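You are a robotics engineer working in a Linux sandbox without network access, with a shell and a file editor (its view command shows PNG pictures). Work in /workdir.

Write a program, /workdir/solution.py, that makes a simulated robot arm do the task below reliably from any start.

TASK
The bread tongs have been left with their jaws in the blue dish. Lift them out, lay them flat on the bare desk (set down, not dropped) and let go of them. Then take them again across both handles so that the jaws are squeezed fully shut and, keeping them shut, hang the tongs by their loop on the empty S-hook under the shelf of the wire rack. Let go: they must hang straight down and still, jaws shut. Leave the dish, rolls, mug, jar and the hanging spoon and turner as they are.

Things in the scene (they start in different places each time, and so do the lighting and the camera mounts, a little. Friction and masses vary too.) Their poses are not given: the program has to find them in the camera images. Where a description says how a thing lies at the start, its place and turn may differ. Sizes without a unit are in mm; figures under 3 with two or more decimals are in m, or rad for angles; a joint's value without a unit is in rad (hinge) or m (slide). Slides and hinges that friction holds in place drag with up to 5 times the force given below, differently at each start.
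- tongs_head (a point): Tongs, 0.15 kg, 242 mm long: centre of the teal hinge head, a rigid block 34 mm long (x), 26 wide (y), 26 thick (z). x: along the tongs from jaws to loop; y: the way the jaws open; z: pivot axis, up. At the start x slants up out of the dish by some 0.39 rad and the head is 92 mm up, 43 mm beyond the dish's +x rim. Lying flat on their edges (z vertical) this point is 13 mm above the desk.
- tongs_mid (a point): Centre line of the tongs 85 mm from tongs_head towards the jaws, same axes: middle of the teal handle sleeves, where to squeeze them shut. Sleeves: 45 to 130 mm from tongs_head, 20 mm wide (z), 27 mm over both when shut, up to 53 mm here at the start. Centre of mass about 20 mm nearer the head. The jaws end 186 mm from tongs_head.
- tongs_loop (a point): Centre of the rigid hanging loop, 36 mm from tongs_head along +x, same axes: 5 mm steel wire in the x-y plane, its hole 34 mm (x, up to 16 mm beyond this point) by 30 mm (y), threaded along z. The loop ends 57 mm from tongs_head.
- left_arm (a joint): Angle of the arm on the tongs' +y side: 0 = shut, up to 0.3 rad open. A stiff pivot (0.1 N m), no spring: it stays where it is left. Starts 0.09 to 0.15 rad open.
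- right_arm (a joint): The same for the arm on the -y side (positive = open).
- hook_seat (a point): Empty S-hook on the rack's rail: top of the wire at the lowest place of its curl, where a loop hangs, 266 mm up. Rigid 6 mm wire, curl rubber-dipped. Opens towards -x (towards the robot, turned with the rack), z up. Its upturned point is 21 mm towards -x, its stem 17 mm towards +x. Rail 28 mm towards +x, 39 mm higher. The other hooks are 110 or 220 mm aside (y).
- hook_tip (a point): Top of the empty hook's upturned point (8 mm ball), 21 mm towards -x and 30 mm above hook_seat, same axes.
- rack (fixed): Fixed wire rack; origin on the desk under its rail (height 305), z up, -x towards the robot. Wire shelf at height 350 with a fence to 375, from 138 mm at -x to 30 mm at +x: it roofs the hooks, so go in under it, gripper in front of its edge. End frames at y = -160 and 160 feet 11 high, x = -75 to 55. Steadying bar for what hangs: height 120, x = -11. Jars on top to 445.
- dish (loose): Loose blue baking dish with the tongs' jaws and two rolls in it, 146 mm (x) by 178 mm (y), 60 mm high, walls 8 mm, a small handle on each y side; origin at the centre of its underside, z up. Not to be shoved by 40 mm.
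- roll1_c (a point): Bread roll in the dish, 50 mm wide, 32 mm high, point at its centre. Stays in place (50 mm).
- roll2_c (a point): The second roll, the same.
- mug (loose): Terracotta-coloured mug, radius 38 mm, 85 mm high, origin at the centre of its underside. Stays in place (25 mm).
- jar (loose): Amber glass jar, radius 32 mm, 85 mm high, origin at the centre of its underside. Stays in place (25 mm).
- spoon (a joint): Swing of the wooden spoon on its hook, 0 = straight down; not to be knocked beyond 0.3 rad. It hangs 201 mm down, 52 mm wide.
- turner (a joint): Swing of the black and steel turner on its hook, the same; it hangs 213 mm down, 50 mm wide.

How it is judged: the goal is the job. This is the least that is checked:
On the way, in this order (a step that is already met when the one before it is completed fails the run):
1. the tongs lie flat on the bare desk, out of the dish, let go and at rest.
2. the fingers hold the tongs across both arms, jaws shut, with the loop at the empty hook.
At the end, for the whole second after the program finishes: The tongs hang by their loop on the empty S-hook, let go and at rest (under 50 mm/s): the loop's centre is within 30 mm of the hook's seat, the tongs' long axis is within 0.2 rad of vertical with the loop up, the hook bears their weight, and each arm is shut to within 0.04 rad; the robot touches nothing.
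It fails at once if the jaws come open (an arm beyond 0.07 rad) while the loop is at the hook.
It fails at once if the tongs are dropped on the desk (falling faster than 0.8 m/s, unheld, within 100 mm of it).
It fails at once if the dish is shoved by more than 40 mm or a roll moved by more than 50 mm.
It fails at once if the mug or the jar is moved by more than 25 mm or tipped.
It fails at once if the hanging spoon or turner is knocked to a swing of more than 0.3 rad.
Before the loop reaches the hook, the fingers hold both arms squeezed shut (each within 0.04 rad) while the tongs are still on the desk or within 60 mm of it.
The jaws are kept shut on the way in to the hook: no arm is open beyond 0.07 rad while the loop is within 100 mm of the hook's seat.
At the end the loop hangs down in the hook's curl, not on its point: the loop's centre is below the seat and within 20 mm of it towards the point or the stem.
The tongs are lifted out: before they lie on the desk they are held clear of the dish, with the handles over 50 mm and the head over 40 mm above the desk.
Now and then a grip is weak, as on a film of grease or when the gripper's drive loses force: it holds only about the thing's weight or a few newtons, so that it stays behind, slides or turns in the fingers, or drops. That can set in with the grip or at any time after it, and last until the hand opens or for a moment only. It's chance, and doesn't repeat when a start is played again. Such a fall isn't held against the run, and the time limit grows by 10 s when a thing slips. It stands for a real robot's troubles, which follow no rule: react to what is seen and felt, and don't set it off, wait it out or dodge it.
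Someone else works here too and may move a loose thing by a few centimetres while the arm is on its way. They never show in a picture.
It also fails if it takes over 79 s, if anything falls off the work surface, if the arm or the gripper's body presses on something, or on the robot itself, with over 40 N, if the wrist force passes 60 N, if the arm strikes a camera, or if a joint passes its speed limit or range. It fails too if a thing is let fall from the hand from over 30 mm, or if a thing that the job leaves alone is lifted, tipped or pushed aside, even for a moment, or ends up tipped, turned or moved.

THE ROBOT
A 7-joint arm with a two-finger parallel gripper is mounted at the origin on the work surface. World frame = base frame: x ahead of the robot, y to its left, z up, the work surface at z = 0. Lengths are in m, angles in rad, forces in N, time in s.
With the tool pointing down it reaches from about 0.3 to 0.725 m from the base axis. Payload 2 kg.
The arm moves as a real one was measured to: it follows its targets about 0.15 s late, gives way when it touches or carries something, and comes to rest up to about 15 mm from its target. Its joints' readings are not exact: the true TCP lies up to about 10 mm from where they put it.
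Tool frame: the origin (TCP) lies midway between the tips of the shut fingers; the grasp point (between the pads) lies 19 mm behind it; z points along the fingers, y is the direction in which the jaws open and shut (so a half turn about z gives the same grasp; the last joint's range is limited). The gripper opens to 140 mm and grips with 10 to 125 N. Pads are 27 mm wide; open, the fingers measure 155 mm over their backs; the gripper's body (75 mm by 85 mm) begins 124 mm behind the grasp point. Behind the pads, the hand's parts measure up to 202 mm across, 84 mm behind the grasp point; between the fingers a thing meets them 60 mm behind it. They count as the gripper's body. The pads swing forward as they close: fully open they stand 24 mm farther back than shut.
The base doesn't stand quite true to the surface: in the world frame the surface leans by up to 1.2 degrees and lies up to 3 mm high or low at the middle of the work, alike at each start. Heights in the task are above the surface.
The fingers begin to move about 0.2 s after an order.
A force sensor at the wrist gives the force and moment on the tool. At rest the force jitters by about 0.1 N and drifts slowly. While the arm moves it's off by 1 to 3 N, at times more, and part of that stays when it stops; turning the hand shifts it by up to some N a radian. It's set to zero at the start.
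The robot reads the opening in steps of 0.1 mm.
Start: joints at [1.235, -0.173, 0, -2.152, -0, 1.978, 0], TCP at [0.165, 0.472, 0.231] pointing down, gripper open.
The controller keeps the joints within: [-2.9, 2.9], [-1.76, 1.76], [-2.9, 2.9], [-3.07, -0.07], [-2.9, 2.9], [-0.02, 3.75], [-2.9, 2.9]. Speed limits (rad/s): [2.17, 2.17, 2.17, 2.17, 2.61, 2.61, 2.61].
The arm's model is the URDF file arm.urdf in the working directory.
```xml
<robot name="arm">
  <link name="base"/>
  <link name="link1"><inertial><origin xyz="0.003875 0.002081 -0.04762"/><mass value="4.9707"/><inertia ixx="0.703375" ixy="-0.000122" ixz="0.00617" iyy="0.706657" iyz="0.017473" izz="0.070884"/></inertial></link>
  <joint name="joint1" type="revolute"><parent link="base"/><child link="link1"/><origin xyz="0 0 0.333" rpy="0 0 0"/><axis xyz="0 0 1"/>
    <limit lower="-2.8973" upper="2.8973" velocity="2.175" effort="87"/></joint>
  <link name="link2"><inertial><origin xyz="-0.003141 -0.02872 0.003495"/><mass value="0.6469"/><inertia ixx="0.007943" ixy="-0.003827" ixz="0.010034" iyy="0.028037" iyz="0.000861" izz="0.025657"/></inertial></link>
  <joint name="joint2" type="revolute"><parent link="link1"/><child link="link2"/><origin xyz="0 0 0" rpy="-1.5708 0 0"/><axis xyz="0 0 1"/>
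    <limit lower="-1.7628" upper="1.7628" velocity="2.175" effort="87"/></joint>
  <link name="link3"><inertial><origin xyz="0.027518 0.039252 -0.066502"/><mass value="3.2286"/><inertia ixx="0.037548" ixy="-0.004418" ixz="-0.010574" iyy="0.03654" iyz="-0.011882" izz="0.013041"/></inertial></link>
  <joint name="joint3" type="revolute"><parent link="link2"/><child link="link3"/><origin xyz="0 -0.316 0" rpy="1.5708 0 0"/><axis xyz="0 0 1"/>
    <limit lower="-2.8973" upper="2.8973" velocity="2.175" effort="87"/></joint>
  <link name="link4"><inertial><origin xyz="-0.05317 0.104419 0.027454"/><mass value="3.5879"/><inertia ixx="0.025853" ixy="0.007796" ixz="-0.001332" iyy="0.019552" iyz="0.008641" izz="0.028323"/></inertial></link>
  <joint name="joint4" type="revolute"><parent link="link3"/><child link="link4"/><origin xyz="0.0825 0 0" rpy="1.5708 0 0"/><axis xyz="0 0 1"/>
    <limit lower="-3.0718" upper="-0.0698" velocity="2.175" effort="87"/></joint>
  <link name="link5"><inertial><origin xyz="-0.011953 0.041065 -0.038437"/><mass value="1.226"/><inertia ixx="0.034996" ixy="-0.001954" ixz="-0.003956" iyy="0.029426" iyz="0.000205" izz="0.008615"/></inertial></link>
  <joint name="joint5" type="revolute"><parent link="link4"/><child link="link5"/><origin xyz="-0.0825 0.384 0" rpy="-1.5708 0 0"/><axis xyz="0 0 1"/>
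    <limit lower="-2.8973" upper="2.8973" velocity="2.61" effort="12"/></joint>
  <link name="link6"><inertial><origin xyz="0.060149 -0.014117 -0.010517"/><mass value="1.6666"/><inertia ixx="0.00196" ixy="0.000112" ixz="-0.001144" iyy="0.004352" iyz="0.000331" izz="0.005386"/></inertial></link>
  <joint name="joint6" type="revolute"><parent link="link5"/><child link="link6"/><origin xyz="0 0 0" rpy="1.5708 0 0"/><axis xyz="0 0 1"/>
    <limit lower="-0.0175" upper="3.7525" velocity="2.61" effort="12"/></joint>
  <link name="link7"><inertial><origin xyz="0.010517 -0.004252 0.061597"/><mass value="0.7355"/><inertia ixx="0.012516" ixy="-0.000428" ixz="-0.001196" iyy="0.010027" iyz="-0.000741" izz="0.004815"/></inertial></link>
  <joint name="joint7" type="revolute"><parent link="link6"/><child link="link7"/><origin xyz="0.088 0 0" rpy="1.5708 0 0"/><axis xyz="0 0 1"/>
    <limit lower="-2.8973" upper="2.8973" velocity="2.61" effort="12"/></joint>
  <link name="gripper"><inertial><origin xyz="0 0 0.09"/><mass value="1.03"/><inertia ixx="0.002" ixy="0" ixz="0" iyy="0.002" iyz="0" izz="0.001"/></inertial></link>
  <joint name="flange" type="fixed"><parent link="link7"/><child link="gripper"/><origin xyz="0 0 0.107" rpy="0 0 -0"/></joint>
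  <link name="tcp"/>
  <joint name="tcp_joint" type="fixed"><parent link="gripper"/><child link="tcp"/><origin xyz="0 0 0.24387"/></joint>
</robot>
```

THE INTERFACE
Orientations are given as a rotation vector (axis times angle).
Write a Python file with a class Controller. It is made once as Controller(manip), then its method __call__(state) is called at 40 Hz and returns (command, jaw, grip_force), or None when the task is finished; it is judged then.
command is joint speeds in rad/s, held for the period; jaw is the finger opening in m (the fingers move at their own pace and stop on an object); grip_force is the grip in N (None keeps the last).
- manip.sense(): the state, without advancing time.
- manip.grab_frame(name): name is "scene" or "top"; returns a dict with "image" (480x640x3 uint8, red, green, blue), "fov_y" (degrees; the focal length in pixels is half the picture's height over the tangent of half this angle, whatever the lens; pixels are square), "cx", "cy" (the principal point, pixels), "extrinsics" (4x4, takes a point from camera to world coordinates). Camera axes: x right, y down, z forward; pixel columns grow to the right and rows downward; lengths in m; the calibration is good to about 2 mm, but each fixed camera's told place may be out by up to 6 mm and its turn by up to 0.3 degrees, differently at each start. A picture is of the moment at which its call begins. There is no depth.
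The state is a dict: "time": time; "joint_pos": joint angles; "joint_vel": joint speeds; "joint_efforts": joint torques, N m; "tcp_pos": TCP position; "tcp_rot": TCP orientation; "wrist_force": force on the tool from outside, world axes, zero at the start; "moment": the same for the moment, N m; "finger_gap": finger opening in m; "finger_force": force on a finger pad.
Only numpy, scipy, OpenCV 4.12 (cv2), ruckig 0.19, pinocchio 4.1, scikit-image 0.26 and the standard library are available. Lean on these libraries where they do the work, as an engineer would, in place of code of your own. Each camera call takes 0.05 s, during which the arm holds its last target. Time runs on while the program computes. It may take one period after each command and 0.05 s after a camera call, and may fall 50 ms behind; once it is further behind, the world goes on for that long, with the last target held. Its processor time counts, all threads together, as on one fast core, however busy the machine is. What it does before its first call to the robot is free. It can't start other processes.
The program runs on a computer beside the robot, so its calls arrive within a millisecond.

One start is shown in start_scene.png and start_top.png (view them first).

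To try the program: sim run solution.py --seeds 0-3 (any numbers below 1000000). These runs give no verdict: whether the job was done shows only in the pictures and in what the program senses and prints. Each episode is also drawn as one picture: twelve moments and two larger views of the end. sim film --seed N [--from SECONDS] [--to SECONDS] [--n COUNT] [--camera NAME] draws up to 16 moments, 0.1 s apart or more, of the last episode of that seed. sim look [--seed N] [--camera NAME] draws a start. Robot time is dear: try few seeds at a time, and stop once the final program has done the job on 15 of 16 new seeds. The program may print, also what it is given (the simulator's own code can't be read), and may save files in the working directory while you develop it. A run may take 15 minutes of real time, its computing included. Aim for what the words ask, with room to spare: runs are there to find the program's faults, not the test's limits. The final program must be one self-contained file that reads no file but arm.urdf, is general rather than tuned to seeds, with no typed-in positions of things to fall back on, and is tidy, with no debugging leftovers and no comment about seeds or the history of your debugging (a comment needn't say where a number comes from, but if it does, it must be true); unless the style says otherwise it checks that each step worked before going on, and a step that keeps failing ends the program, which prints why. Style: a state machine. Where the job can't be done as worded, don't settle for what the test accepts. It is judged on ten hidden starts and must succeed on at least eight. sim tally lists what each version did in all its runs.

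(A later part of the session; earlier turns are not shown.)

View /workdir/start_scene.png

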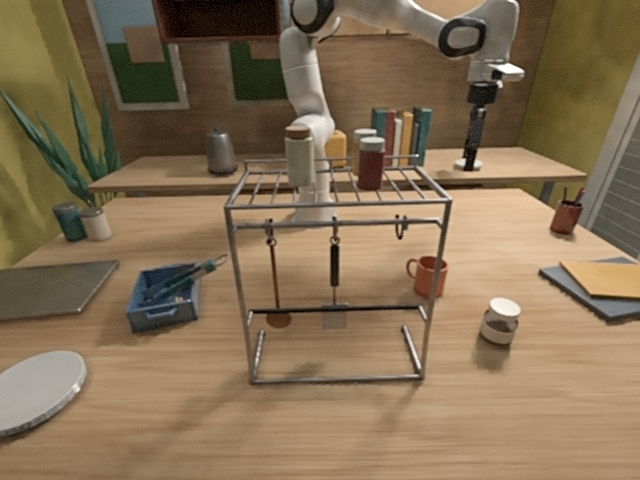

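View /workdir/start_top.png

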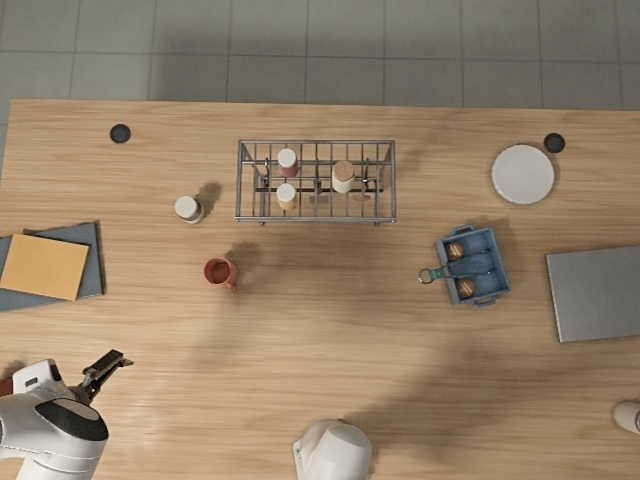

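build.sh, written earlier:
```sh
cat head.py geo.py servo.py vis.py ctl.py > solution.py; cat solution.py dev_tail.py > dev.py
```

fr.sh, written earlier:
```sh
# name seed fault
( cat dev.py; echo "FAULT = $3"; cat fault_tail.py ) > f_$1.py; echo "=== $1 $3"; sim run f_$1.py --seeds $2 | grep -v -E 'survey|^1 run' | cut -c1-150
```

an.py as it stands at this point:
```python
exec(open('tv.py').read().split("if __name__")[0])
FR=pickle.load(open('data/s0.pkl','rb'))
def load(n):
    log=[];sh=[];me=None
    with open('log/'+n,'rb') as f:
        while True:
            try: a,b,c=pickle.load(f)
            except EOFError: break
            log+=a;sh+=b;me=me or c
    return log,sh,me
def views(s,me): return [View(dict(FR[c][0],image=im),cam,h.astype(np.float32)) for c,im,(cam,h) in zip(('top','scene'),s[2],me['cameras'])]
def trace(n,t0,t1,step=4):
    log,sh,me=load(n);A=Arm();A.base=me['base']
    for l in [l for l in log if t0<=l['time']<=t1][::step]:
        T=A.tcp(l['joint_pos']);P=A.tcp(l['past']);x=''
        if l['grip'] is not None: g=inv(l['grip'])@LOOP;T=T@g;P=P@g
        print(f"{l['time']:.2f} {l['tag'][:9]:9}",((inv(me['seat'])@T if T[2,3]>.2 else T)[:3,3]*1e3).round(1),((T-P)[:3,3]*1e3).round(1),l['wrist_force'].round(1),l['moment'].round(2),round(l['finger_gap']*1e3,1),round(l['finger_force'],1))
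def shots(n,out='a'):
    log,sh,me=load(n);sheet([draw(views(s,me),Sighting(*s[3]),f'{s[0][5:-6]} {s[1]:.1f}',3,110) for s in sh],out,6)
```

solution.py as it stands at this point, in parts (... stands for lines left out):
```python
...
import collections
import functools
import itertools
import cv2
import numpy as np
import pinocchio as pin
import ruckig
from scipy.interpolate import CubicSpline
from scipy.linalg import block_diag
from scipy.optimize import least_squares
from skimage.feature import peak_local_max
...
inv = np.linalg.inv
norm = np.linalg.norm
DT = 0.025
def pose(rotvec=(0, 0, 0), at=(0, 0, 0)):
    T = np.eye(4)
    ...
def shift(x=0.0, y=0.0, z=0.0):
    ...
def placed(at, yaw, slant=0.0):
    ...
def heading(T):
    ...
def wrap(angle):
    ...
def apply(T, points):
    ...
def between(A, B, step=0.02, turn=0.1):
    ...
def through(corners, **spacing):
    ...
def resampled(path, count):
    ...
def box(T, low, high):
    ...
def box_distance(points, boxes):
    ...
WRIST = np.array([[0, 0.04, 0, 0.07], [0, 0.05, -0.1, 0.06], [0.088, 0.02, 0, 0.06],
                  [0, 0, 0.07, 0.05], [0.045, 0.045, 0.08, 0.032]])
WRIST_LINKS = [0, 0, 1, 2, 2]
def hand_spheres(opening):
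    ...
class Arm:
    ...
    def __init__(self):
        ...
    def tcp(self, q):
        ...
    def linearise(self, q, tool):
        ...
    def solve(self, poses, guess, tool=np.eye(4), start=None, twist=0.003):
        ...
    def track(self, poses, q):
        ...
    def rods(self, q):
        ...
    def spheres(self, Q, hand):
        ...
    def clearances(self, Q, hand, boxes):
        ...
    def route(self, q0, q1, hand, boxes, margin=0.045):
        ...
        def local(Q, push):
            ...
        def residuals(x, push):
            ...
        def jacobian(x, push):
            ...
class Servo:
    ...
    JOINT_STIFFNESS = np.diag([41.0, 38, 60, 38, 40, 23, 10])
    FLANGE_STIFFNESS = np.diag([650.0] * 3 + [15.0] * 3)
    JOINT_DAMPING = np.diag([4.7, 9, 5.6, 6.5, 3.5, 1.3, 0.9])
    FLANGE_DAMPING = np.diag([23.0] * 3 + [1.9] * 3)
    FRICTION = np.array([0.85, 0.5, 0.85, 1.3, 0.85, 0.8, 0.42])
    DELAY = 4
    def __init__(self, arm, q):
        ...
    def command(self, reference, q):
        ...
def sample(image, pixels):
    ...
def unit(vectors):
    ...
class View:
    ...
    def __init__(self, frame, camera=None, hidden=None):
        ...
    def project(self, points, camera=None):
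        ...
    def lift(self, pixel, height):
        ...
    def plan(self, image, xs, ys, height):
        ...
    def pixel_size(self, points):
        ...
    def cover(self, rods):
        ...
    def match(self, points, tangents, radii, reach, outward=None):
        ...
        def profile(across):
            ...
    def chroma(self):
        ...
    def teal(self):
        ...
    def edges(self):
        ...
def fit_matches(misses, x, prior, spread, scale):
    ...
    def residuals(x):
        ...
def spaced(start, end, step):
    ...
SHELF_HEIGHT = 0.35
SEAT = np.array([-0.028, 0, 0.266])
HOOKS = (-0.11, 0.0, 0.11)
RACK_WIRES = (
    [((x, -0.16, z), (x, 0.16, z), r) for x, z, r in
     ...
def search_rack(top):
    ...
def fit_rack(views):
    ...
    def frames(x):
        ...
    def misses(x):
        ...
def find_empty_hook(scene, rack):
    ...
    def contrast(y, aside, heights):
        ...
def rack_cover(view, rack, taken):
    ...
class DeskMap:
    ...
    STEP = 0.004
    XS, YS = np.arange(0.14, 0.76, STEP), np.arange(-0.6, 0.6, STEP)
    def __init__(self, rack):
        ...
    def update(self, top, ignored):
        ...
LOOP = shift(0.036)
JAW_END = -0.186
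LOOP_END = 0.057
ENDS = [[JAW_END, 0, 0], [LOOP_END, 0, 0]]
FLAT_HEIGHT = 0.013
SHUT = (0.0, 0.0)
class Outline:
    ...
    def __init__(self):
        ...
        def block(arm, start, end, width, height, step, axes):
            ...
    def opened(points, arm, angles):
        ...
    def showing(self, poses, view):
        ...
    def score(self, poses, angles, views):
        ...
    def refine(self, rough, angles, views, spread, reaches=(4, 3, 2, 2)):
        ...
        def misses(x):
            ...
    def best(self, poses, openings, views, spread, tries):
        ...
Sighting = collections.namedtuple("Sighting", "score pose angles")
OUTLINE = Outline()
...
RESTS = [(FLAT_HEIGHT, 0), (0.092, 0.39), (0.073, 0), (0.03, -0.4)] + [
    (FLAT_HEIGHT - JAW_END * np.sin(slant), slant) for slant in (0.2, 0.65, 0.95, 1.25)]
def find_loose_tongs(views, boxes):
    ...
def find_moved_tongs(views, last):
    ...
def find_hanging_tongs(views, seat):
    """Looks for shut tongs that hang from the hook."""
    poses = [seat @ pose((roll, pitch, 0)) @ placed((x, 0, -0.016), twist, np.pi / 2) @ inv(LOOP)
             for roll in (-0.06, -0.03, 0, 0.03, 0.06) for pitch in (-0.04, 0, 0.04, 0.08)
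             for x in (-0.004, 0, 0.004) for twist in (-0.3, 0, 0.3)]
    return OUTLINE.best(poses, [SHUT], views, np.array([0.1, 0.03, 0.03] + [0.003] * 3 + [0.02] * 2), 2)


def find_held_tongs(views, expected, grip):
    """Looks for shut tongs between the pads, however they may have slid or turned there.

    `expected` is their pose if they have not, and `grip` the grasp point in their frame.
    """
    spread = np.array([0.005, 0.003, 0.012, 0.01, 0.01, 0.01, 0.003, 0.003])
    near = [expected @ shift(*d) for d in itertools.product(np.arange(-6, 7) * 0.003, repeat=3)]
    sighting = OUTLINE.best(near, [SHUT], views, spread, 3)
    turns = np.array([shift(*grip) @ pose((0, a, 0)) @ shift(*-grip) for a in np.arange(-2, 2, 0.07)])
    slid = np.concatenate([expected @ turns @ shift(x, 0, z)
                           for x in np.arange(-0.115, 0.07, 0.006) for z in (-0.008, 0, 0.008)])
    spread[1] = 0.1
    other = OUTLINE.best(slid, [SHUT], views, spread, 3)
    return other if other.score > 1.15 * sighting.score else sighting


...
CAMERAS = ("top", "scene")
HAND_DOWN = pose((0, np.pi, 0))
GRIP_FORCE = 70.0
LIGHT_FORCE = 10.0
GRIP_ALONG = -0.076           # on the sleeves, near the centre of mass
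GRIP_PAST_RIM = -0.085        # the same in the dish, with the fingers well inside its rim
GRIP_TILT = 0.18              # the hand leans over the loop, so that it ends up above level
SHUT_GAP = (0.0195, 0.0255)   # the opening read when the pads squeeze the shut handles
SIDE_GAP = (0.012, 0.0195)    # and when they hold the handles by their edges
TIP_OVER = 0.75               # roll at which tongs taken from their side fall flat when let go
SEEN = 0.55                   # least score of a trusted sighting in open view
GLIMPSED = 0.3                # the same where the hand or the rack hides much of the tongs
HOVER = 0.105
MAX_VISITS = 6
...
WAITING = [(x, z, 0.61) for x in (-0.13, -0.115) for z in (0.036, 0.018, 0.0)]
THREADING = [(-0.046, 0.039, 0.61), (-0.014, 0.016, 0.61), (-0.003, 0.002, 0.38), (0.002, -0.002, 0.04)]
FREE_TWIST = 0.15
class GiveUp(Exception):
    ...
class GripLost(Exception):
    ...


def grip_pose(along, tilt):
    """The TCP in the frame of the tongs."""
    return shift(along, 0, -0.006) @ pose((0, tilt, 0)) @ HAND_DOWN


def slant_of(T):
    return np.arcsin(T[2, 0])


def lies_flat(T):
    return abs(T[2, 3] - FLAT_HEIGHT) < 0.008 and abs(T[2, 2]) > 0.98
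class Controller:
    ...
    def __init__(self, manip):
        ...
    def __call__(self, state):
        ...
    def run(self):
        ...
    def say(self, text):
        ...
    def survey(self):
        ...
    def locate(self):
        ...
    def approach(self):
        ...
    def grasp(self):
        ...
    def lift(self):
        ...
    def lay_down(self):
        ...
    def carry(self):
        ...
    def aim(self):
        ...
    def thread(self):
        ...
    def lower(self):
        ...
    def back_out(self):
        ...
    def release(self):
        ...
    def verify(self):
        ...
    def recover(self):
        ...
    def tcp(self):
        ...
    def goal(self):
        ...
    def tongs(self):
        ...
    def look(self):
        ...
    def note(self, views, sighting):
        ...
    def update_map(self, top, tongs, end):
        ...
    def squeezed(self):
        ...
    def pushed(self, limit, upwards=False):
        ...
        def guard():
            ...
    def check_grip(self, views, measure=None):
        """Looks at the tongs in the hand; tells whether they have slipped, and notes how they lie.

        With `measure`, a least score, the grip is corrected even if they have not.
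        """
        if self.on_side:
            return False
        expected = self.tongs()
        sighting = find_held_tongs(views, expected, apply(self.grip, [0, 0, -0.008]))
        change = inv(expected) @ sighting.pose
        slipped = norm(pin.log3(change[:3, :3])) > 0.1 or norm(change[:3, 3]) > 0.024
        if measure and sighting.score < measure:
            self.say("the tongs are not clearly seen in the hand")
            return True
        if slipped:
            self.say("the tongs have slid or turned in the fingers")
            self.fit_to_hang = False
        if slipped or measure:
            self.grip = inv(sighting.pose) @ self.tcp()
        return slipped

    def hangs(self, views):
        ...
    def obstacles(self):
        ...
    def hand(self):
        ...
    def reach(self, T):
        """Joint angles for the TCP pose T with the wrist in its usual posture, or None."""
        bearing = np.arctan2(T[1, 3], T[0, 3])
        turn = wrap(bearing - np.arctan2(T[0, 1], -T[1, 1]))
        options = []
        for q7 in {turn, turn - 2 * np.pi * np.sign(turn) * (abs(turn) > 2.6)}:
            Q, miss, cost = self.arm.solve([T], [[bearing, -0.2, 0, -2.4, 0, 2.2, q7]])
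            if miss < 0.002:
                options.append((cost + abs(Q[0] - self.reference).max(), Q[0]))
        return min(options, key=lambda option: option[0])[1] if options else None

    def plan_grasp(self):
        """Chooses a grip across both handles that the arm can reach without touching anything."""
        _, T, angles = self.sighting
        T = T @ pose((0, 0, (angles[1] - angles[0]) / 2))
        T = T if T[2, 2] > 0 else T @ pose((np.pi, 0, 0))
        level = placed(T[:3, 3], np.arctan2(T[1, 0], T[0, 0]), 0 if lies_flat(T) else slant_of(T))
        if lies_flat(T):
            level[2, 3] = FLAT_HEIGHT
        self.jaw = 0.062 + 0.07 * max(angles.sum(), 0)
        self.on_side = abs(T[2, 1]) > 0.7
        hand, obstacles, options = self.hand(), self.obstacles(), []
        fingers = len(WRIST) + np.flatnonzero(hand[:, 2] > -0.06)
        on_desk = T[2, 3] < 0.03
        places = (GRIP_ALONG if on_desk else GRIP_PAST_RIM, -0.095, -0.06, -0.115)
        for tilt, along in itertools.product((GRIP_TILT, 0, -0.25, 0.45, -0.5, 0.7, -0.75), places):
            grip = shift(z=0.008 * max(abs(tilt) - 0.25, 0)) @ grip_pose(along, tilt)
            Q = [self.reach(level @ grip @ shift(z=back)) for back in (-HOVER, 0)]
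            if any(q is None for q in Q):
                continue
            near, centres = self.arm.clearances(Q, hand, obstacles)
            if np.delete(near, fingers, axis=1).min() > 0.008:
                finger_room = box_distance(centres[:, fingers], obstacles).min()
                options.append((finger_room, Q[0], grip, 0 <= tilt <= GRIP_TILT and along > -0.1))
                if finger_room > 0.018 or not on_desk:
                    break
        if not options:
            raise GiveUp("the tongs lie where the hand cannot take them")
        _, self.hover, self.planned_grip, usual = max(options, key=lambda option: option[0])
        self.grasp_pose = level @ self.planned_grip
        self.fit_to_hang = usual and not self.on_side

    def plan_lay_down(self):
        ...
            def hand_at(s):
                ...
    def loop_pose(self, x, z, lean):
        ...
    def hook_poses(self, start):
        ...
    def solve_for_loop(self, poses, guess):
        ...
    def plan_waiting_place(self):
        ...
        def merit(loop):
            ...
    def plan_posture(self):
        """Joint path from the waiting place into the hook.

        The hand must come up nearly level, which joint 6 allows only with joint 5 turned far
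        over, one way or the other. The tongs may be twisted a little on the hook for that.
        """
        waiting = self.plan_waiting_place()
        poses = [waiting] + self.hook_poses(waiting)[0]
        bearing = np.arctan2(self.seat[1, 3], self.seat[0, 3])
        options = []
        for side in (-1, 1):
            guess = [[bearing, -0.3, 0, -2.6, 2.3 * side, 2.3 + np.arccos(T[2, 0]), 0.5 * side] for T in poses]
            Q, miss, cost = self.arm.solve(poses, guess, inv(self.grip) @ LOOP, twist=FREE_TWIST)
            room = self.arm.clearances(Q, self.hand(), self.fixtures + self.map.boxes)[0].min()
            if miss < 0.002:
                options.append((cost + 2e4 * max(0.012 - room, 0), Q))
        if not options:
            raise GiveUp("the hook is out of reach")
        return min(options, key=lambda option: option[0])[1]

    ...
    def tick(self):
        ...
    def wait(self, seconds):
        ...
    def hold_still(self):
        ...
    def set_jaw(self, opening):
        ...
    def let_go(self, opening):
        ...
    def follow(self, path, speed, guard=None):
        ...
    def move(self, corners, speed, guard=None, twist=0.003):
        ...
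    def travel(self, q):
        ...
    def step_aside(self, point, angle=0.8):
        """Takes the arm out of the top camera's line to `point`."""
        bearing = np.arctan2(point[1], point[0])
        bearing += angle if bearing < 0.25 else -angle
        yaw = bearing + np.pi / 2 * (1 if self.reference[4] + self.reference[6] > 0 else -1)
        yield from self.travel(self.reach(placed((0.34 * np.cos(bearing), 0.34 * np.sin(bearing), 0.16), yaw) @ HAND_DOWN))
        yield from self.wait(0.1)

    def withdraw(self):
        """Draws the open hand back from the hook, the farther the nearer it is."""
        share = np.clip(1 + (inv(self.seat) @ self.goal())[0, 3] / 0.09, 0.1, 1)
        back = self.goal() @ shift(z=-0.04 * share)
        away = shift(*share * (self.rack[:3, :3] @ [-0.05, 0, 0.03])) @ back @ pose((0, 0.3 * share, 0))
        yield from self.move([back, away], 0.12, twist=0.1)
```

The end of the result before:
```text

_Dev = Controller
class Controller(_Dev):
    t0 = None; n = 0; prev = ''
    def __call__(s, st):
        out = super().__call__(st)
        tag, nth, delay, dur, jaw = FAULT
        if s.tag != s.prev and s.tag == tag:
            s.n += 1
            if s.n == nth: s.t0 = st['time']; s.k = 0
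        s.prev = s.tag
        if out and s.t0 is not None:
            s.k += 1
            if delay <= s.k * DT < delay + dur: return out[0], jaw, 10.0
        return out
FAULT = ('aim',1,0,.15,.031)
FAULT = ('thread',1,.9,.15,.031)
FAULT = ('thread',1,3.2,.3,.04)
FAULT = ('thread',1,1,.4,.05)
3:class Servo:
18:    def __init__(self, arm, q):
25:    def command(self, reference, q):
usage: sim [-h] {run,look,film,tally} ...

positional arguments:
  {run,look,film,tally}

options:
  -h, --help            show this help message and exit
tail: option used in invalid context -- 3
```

```bash
cd /workdir && sh fr.sh a 45 "('aim',1,0,.15,.031)"; sh fr.sh b 46 "('thread',1,.9,.15,.031)"
```

```text
=== a ('aim',1,0,.15,.031)
seed 45: ran (64.38 s, 5.62 s of it while the program computed)
  peaks (forces smoothed over 0.04 s; joint_speed as a share of its limit): {'wrist_N': 6.76, 'joint_speed': 0.66}
      0.0 s  locate   [gap 140.0 ff 0]
             loose 0.91 [ 0.486 -0.217  0.089] h1.49 s0.41 r0.01 [0.108 0.11 ] 
             log/r647_139
      3.3 s  grasp   [gap 77.2 ff 0]
      6.2 s  lift   [gap 23.1 ff 68]
             held 0.76 [ 0.485 -0.211  0.169] h1.48 s0.41 r0.01 [-0.    -0.001] [ 4.178 -1.19  -1.588] [-0.     0.001 -0.008]
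      7.2 s  lay_down   [gap 23.1 ff 68]
             held 0.49 [0.399 0.055 0.054] h1.56 s0.00 r-0.00 [-0.    -0.001] [-1.628  4.091  1.113] [-0.     0.001 -0.01 ]
     13.8 s  locate   [gap 60.0 ff 0]
             loose 0.83 [0.395 0.051 0.013] h1.59 s-0.00 r0.00 [0. 0.] 
     15.6 s  grasp   [gap 62.0 ff 0]
     18.4 s  lift   [gap 22.9 ff 70]
             held 0.53 [0.386 0.054 0.09 ] h1.59 s-0.00 r0.00 [-0.    -0.001] [ 2.601  5.208 -2.393] [ 0.    -0.    -0.008]
     19.3 s  carry   [gap 22.9 ff 70]
     22.3 s  aim   [gap 22.9 ff 70]
             22.53 finger force 2.9 gap 0.0270
             held 0.58 [0.499 0.115 0.213] h0.18 s0.96 r-0.02 [0.    0.001] [-27.592  -3.337  -1.318] [-0.     0.     0.018]
     22.7 s  the tongs have slid or turned in the fingers   [gap 27.0 ff 0]
     22.7 s  lay_down   [gap 27.0 ff 0]
     23.2 s  recover   [gap 0.0 ff 0]
     23.2 s  the tongs slipped out of the fingers   [gap 0.0 ff 0]
             23.16 finger force 0.0 gap 0.0000
     26.9 s  locate   [gap 60.0 ff 0]
             loose 0.95 [0.547 0.183 0.013] h0.27 s-0.00 r0.00 [-0. -0.] 
     29.1 s  grasp   [gap 62.0 ff 0]
     31.9 s  lift   [gap 22.6 ff 68]
             held 0.61 [0.554 0.172 0.135] h0.26 s-0.01 r0.00 [ 0.    -0.001] [ 21.459 -16.068  23.327] [ 0.     0.    -0.011]
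     33.6 s  the tongs have slid or turned in the fingers   [gap 22.6 ff 68]
     34.3 s  lay_down   [gap 22.6 ff 68]
             held 0.73 [0.383 0.082 0.033] h1.57 s-0.00 r0.00 [-0.001 -0.   ] [-19.252  17.29  -20.392] [-0.001  0.     0.005]
     37.9 s  the tongs have slid or turned in the fingers   [gap 22.6 ff 68]
     37.9 s  lay_down   [gap 22.6 ff 68]
             route room 0.015
             held 0.81 [0.37  0.076 0.058] h1.57 s-0.00 r-0.01 [-0.001 -0.001] [0.271 1.288 0.24 ] [-0.    -0.001  0.001]
     43.0 s  locate   [gap 60.0 ff 0]
             loose 1.02 [0.366 0.076 0.014] h1.67 s-0.00 r0.00 [0.017 0.033] 
     44.8 s  grasp   [gap 65.5 ff 0]
     47.5 s  lift   [gap 22.9 ff 70]
             held 0.71 [0.358 0.078 0.092] h1.66 s-0.00 r0.00 [-0.    -0.001] [ 1.6    2.873 -0.783] [ 0.    0.   -0.02]
     48.4 s  carry   [gap 22.9 ff 70]
     51.4 s  aim   [gap 22.9 ff 70]
             held 0.96 [0.513 0.119 0.24 ] h0.16 s0.96 r0.02 [-0.001 -0.002] [ 2.762 -4.25   2.968] [-0.     0.    -0.026]
     51.7 s  thread   [gap 22.9 ff 70]
     56.8 s  lower   [gap 22.9 ff 71]
             held 0.83 [0.651 0.136 0.226] h0.03 s1.53 r-0.01 [-0.002 -0.001] [-1.288 -3.574 -1.77 ] [-0.001  0.     0.008]
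     59.0 s  release   [gap 22.9 ff 71] loop [  0.629   0.693 -14.651]
     61.2 s  verify   [gap 60.0 ff 0]
             hanging 0.83 [0.649 0.139 0.215] h-0.11 s1.56 r0.01 [-0.017 -0.008] [  0.339  -0.797 -14.74 ]
             hanging 0.83 [0.649 0.139 0.215] h-0.10 s1.56 r-0.00 [-0.013 -0.014] [  0.767  -0.771 -15.071]
     63.0 s  done: the tongs hang on the hook   [gap 60.0 ff 0]
             shifts [0. 0. 0.]
seed 45 drawn, picture: /workdir/pics/film_71_45.png
=== b ('thread',1,.9,.15,.031)
seed 46: ran (37.2 s, 3.5 s of it while the program computed)
  peaks (forces smoothed over 0.04 s; joint_speed as a share of its limit): {'wrist_N': 9.58, 'joint_speed': 0.68}
      0.0 s  locate   [gap 140.0 ff 0]
             loose 0.85 [ 0.417 -0.305  0.091] h1.52 s0.39 r-0.00 [0.141 0.111] 
             log/r649_67
      3.5 s  grasp   [gap 79.6 ff 0]
      6.4 s  lift   [gap 23.4 ff 68]
             held 0.61 [ 0.419 -0.299  0.17 ] h1.51 s0.40 r0.01 [-0.001 -0.002] [ 3.073 -2.859 -2.246] [ 0.     0.    -0.007]
      7.4 s  lay_down   [gap 23.4 ff 68]
             held 0.64 [ 0.375 -0.044  0.055] h1.56 s0.00 r-0.01 [-0.    -0.001] [1.829 0.534 1.527] [-0.     0.001 -0.014]
     14.2 s  locate   [gap 60.0 ff 0]
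             loose 0.82 [ 0.356 -0.048  0.013] h1.65 s-0.00 r0.00 [-0.001 -0.   ] 
     15.9 s  grasp   [gap 62.0 ff 0]
     18.6 s  lift   [gap 23.2 ff 70]
             held 0.75 [ 0.353 -0.044  0.09 ] h1.63 s0.00 r0.00 [-0.    -0.002] [ 2.174 -0.967 -2.821] [-0.    -0.    -0.025]
     19.6 s  carry   [gap 23.2 ff 70]
     22.5 s  aim   [gap 23.2 ff 70]
             held 0.96 [0.515 0.12  0.251] h0.07 s0.96 r0.02 [-0.001 -0.002] [-3.128 -3.097  0.178] [-0.     0.    -0.028]
     22.8 s  thread   [gap 23.2 ff 70]
             24.34 finger force 0.7 gap 0.0272
     24.6 s  recover   [gap 2.5 ff 0]
     24.6 s  the tongs slipped out of the fingers   [gap 2.5 ff 0]
             24.59 finger force 0.0 gap 0.0025
     25.7 s  verify   [gap 60.0 ff 0]
             hanging 0.21 [0.649 0.069 0.215] h0.26 s1.53 r0.03 [0.034 0.038] [  0.72    1.367 -15.352]
     25.9 s  the tongs do not hang on the hook   [gap 60.0 ff 0]
     28.9 s  locate   [gap 60.0 ff 0]
             loose 0.75 [0.622 0.071 0.099] h0.06 s0.47 r0.01 [-0.001 -0.001] 
     30.9 s  the tongs are no longer where they were   [gap 62.0 ff 0]
     32.8 s  locate   [gap 62.0 ff 0]
             loose 0.77 [0.617 0.071 0.096] h0.07 s0.47 r0.01 [-0.001 -0.001] 
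     34.7 s  grasp   [gap 62.0 ff 0]
     35.8 s  stopped: a move is out of reach   [gap 62.0 ff 0]
             shifts [4. 0. 0.]
seed 46 drawn, picture: /workdir/pics/film_72_46.png
```

```bash
cd /workdir && python - <<'E'
exec(open('an.py').read())
log,sh,me=load('r649_67')
A=Arm();A.base=me['base']
for l in log[-50::6]+log[-1:]: print(round(l['time'],2),l['ref'].round(2),A.tcp(l['ref'])[:3,2:].T.round(3),l['wrist_force'].round(1))
sheet([draw(views(s,me),Sighting(*s[3]),f'{s[0][5:-6]} {s[1]:.1f}',3,110) for s in sh[-4:]],'a',4)
E
```

View /workdir/pics/film_72_46.png

```text
34.29 [ 0.86 -0.35 -0.73 -2.55 -0.43  2.51 -2.73] [[ 0.273  0.019 -0.962]
 [ 0.507  0.069  0.15 ]] [ 1.7 -2.3  0.5]
34.44 [ 0.86 -0.35 -0.74 -2.54 -0.43  2.52 -2.76] [[ 0.285  0.018 -0.958]
 [ 0.514  0.065  0.152]] [ 1.4 -1.9 -0.3]
34.59 [ 0.86 -0.35 -0.74 -2.54 -0.43  2.52 -2.76] [[ 0.286  0.018 -0.958]
 [ 0.514  0.065  0.152]] [ 0.1 -0.9 -0.5]
35.02 [ 0.86 -0.35 -0.74 -2.54 -0.43  2.52 -2.76] [[ 0.286  0.018 -0.958]
 [ 0.514  0.065  0.152]] [ 0.2 -0.7 -0.1]
35.17 [ 0.9  -0.33 -0.78 -2.55 -0.44  2.54 -2.75] [[ 0.286  0.018 -0.958]
 [ 0.516  0.065  0.145]] [-0.7 -0.7  0.9]
35.33 [ 1.02 -0.28 -0.91 -2.55 -0.46  2.61 -2.74] [[ 0.286  0.018 -0.958]
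 [ 0.523  0.066  0.121]] [-0.9 -1.4  2.2]
35.48 [ 1.16 -0.21 -1.07 -2.55 -0.44  2.69 -2.75] [[ 0.286  0.018 -0.958]
 [ 0.53   0.066  0.098]] [-1.2 -1.1 -1.1]
35.62 [ 1.26 -0.17 -1.17 -2.55 -0.41  2.73 -2.77] [[ 0.287  0.017 -0.958]
 [ 0.533  0.066  0.086]] [-0.1 -0.8 -1. ]
35.77 [ 1.27 -0.17 -1.18 -2.55 -0.41  2.73 -2.78] [[ 0.287  0.016 -0.958]
 [ 0.534  0.066  0.085]] [ 0.1 -0.5 -1.9]
35.8 [ 1.27 -0.17 -1.18 -2.55 -0.41  2.73 -2.78] [[ 0.287  0.016 -0.958]
 [ 0.534  0.066  0.085]] [-0.4  0.  -0.7]
```

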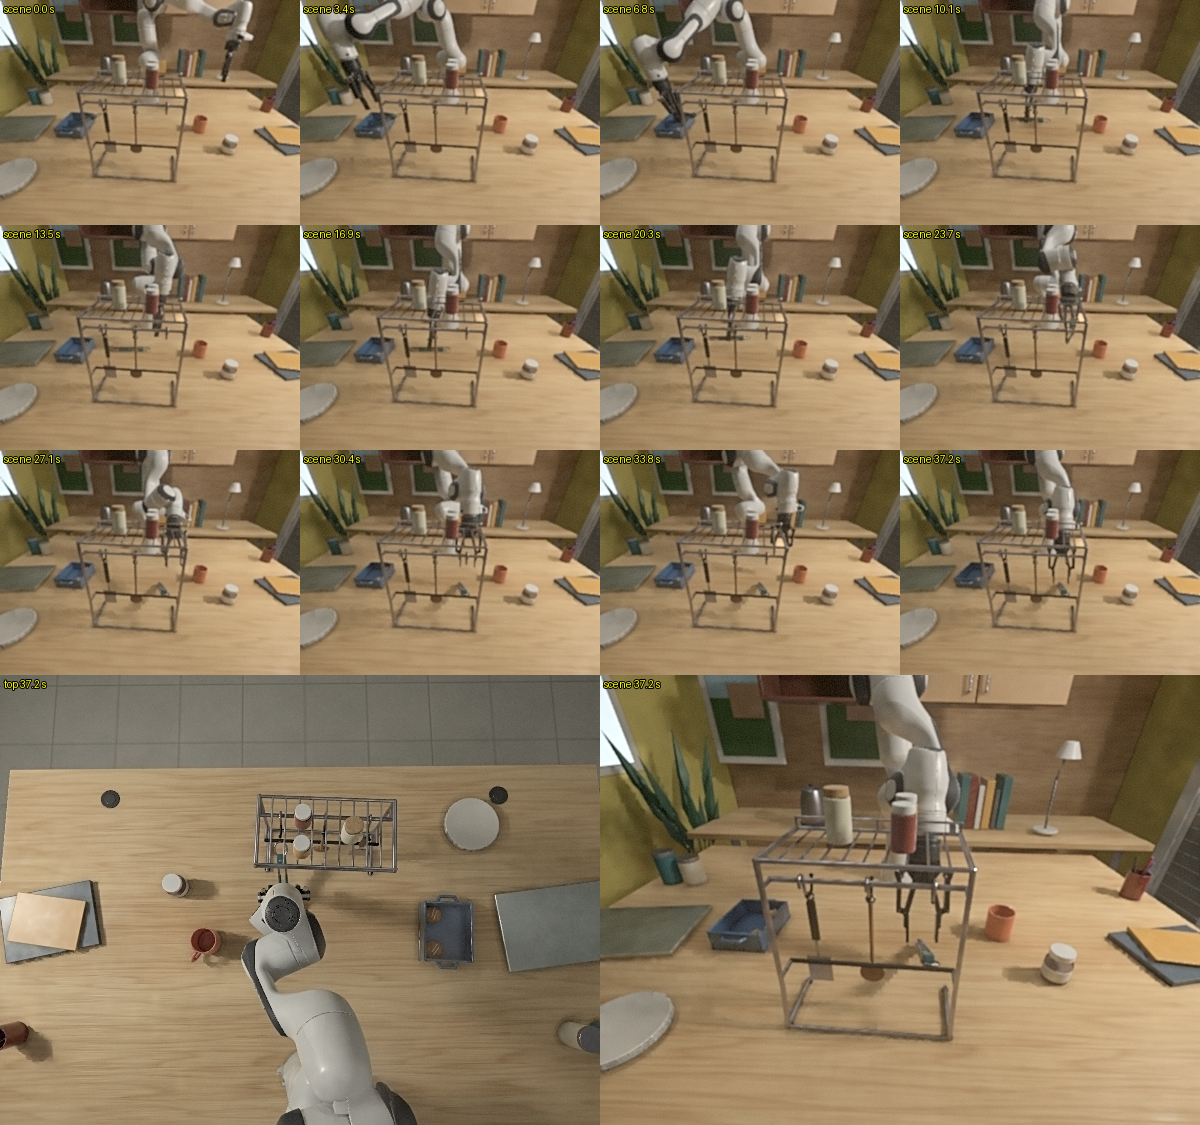

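```bash
cd /workdir && python - <<'E'
s=open('ctl.py').read()
def R(a,b):
    global s
    assert s.count(a)==1,a
    s=s.replace(a,b)
R("""        bearing = np.arctan2(T[1, 3], T[0, 3])
        turn = wrap(bearing - np.arctan2(T[0, 1], -T[1, 1]))
        options = []
        for q7 in {turn, turn - 2 * np.pi * np.sign(turn) * (abs(turn) > 2.6)}:
            Q, miss, cost = self.arm.solve([T], [[bearing, -0.2, 0, -2.4, 0, 2.2, q7]])
            if miss < 0.002:
                options.append((cost + abs(Q[0] - self.reference).max(), Q[0]))
        return min(options, key=lambda option: option[0])[1] if options else None
""","""        Q, miss, _ = self.arm.solve([T], [[bearing_of(T[:3, 3]), -0.2, 0, -2.4, 0, 2.2, wrist_turn(T)]])
        return Q[0] if miss < 0.002 else None
""")
R("""def slant_of(T):""",'''def bearing_of(point):
    return np.arctan2(point[1], point[0])


def wrist_turn(T):
    """About what joint 7 must be for the TCP pose T, with the hand pointing down."""
    return wrap(bearing_of(T[:3, 3]) - np.arctan2(T[0, 1], -T[1, 1]))


def slant_of(T):''')
R("bearing = np.arctan2(point[1], point[0])\n        bearing +=","bearing = bearing_of(point)\n        bearing +=")
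R("""        bearing = np.arctan2(self.seat[1, 3], self.seat[0, 3])
        options = []
        for side in (-1, 1):
            guess = [[bearing, -0.3, 0, -2.6, 2.3 * side, 2.3 + np.arccos(T[2, 0]), 0.5 * side] for T in poses]
""","""        bearing, turn = bearing_of(self.seat[:3, 3]), 0.5 if self.grip[1, 1] > 0 else 0.5 - np.pi
        options = []
        for side in (-1, 1):
            guess = [[bearing, -0.3, 0, -2.6, 2.3 * side, 2.3 + np.arccos(T[2, 0]), turn * side] for T in poses]
""")
R("""            grip = shift(z=0.008 * max(abs(tilt) - 0.25, 0)) @ grip_pose(along, tilt)
""","""            grip = grip_pose(along, tilt)
            if abs(wrist_turn(level @ grip)) > 2.4:
                grip = grip @ pose((0, 0, np.pi))
""")
R("return shift(along, 0, -0.006) @ pose((0, tilt, 0)) @ HAND_DOWN","return shift(along, 0, -0.006 + 0.008 * max(abs(tilt) - 0.25, 0)) @ pose((0, tilt, 0)) @ HAND_DOWN")
R("""        away = shift(*share * (self.rack[:3, :3] @ [-0.05, 0, 0.03])) @ back @ pose((0, 0.3 * share, 0))
""","""        pitch = pose(0.3 * share * self.rack[:3, 1] @ back[:3, :3])
        away = shift(*share * (self.rack[:3, :3] @ [-0.05, 0, 0.03])) @ back @ pitch
""")
R("""        slipped = norm(pin.log3(change[:3, :3])) > 0.1 or norm(change[:3, 3]) > 0.024
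        if measure and sighting.score < measure:
""","""        between_pads = abs(change[1, 3]) < 0.014
        slipped = between_pads and (norm(pin.log3(change[:3, :3])) > 0.1 or norm(change[:3, 3]) > 0.024)
        if measure and (sighting.score < measure or not between_pads):
""")
open('ctl.py','w').write(s)
E
sh build.sh; cat > t1.py <<'E'
exec(open('an.py').read()); exec(open('solution.py').read())
import os
for n in sorted(os.listdir('log')):
    try: log,sh,me=load(n)
    except Exception: continue
    if not sh: continue
    c=Controller.__new__(Controller);c.arm=Arm();c.arm.base=me['base'];c.seat=me['seat'];c.rack=me['rack'];c.scene=views(sh[0],me)[1]
    c.map=DeskMap(c.rack);c.map.boxes=sh[-1][6];c.fixtures=[box(c.rack, (-0.142, -0.165, 0.346), (0.034, 0.165, 0.445))];c.under_shelf=[]
    out=[]
    for flip in (0,1):
        c.grip=grip_pose(GRIP_ALONG,GRIP_TILT)@pose((0,0,np.pi*flip))
        try:
            Q=c.plan_posture();out.append(f"{Q[0].round(2)} q7 {Q[:,6].min():.2f} {Q[:,6].max():.2f} room {c.arm.clearances(Q,c.hand(),c.fixtures)[0].min():.3f}")
        except GiveUp as e: out.append(str(e))
    dy=[round((inv(s[4][0])@s[3][1])[1,3]*1e3) for s in sh if s[0]=='find_held_tongs']
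    print(n,out[1],dy)
E
python t1.py
```

```text
Traceback (most recent call last):
  File "/workdir/t1.py", line 7, in <module>
    c=Controller.__new__(Controller);c.arm=Arm();c.arm.base=me['base'];c.seat=me['seat'];c.rack=me['rack'];c.scene=views(sh[0],me)[1]
                                                            ~~^^^^^^^^
KeyError: 'base'
```

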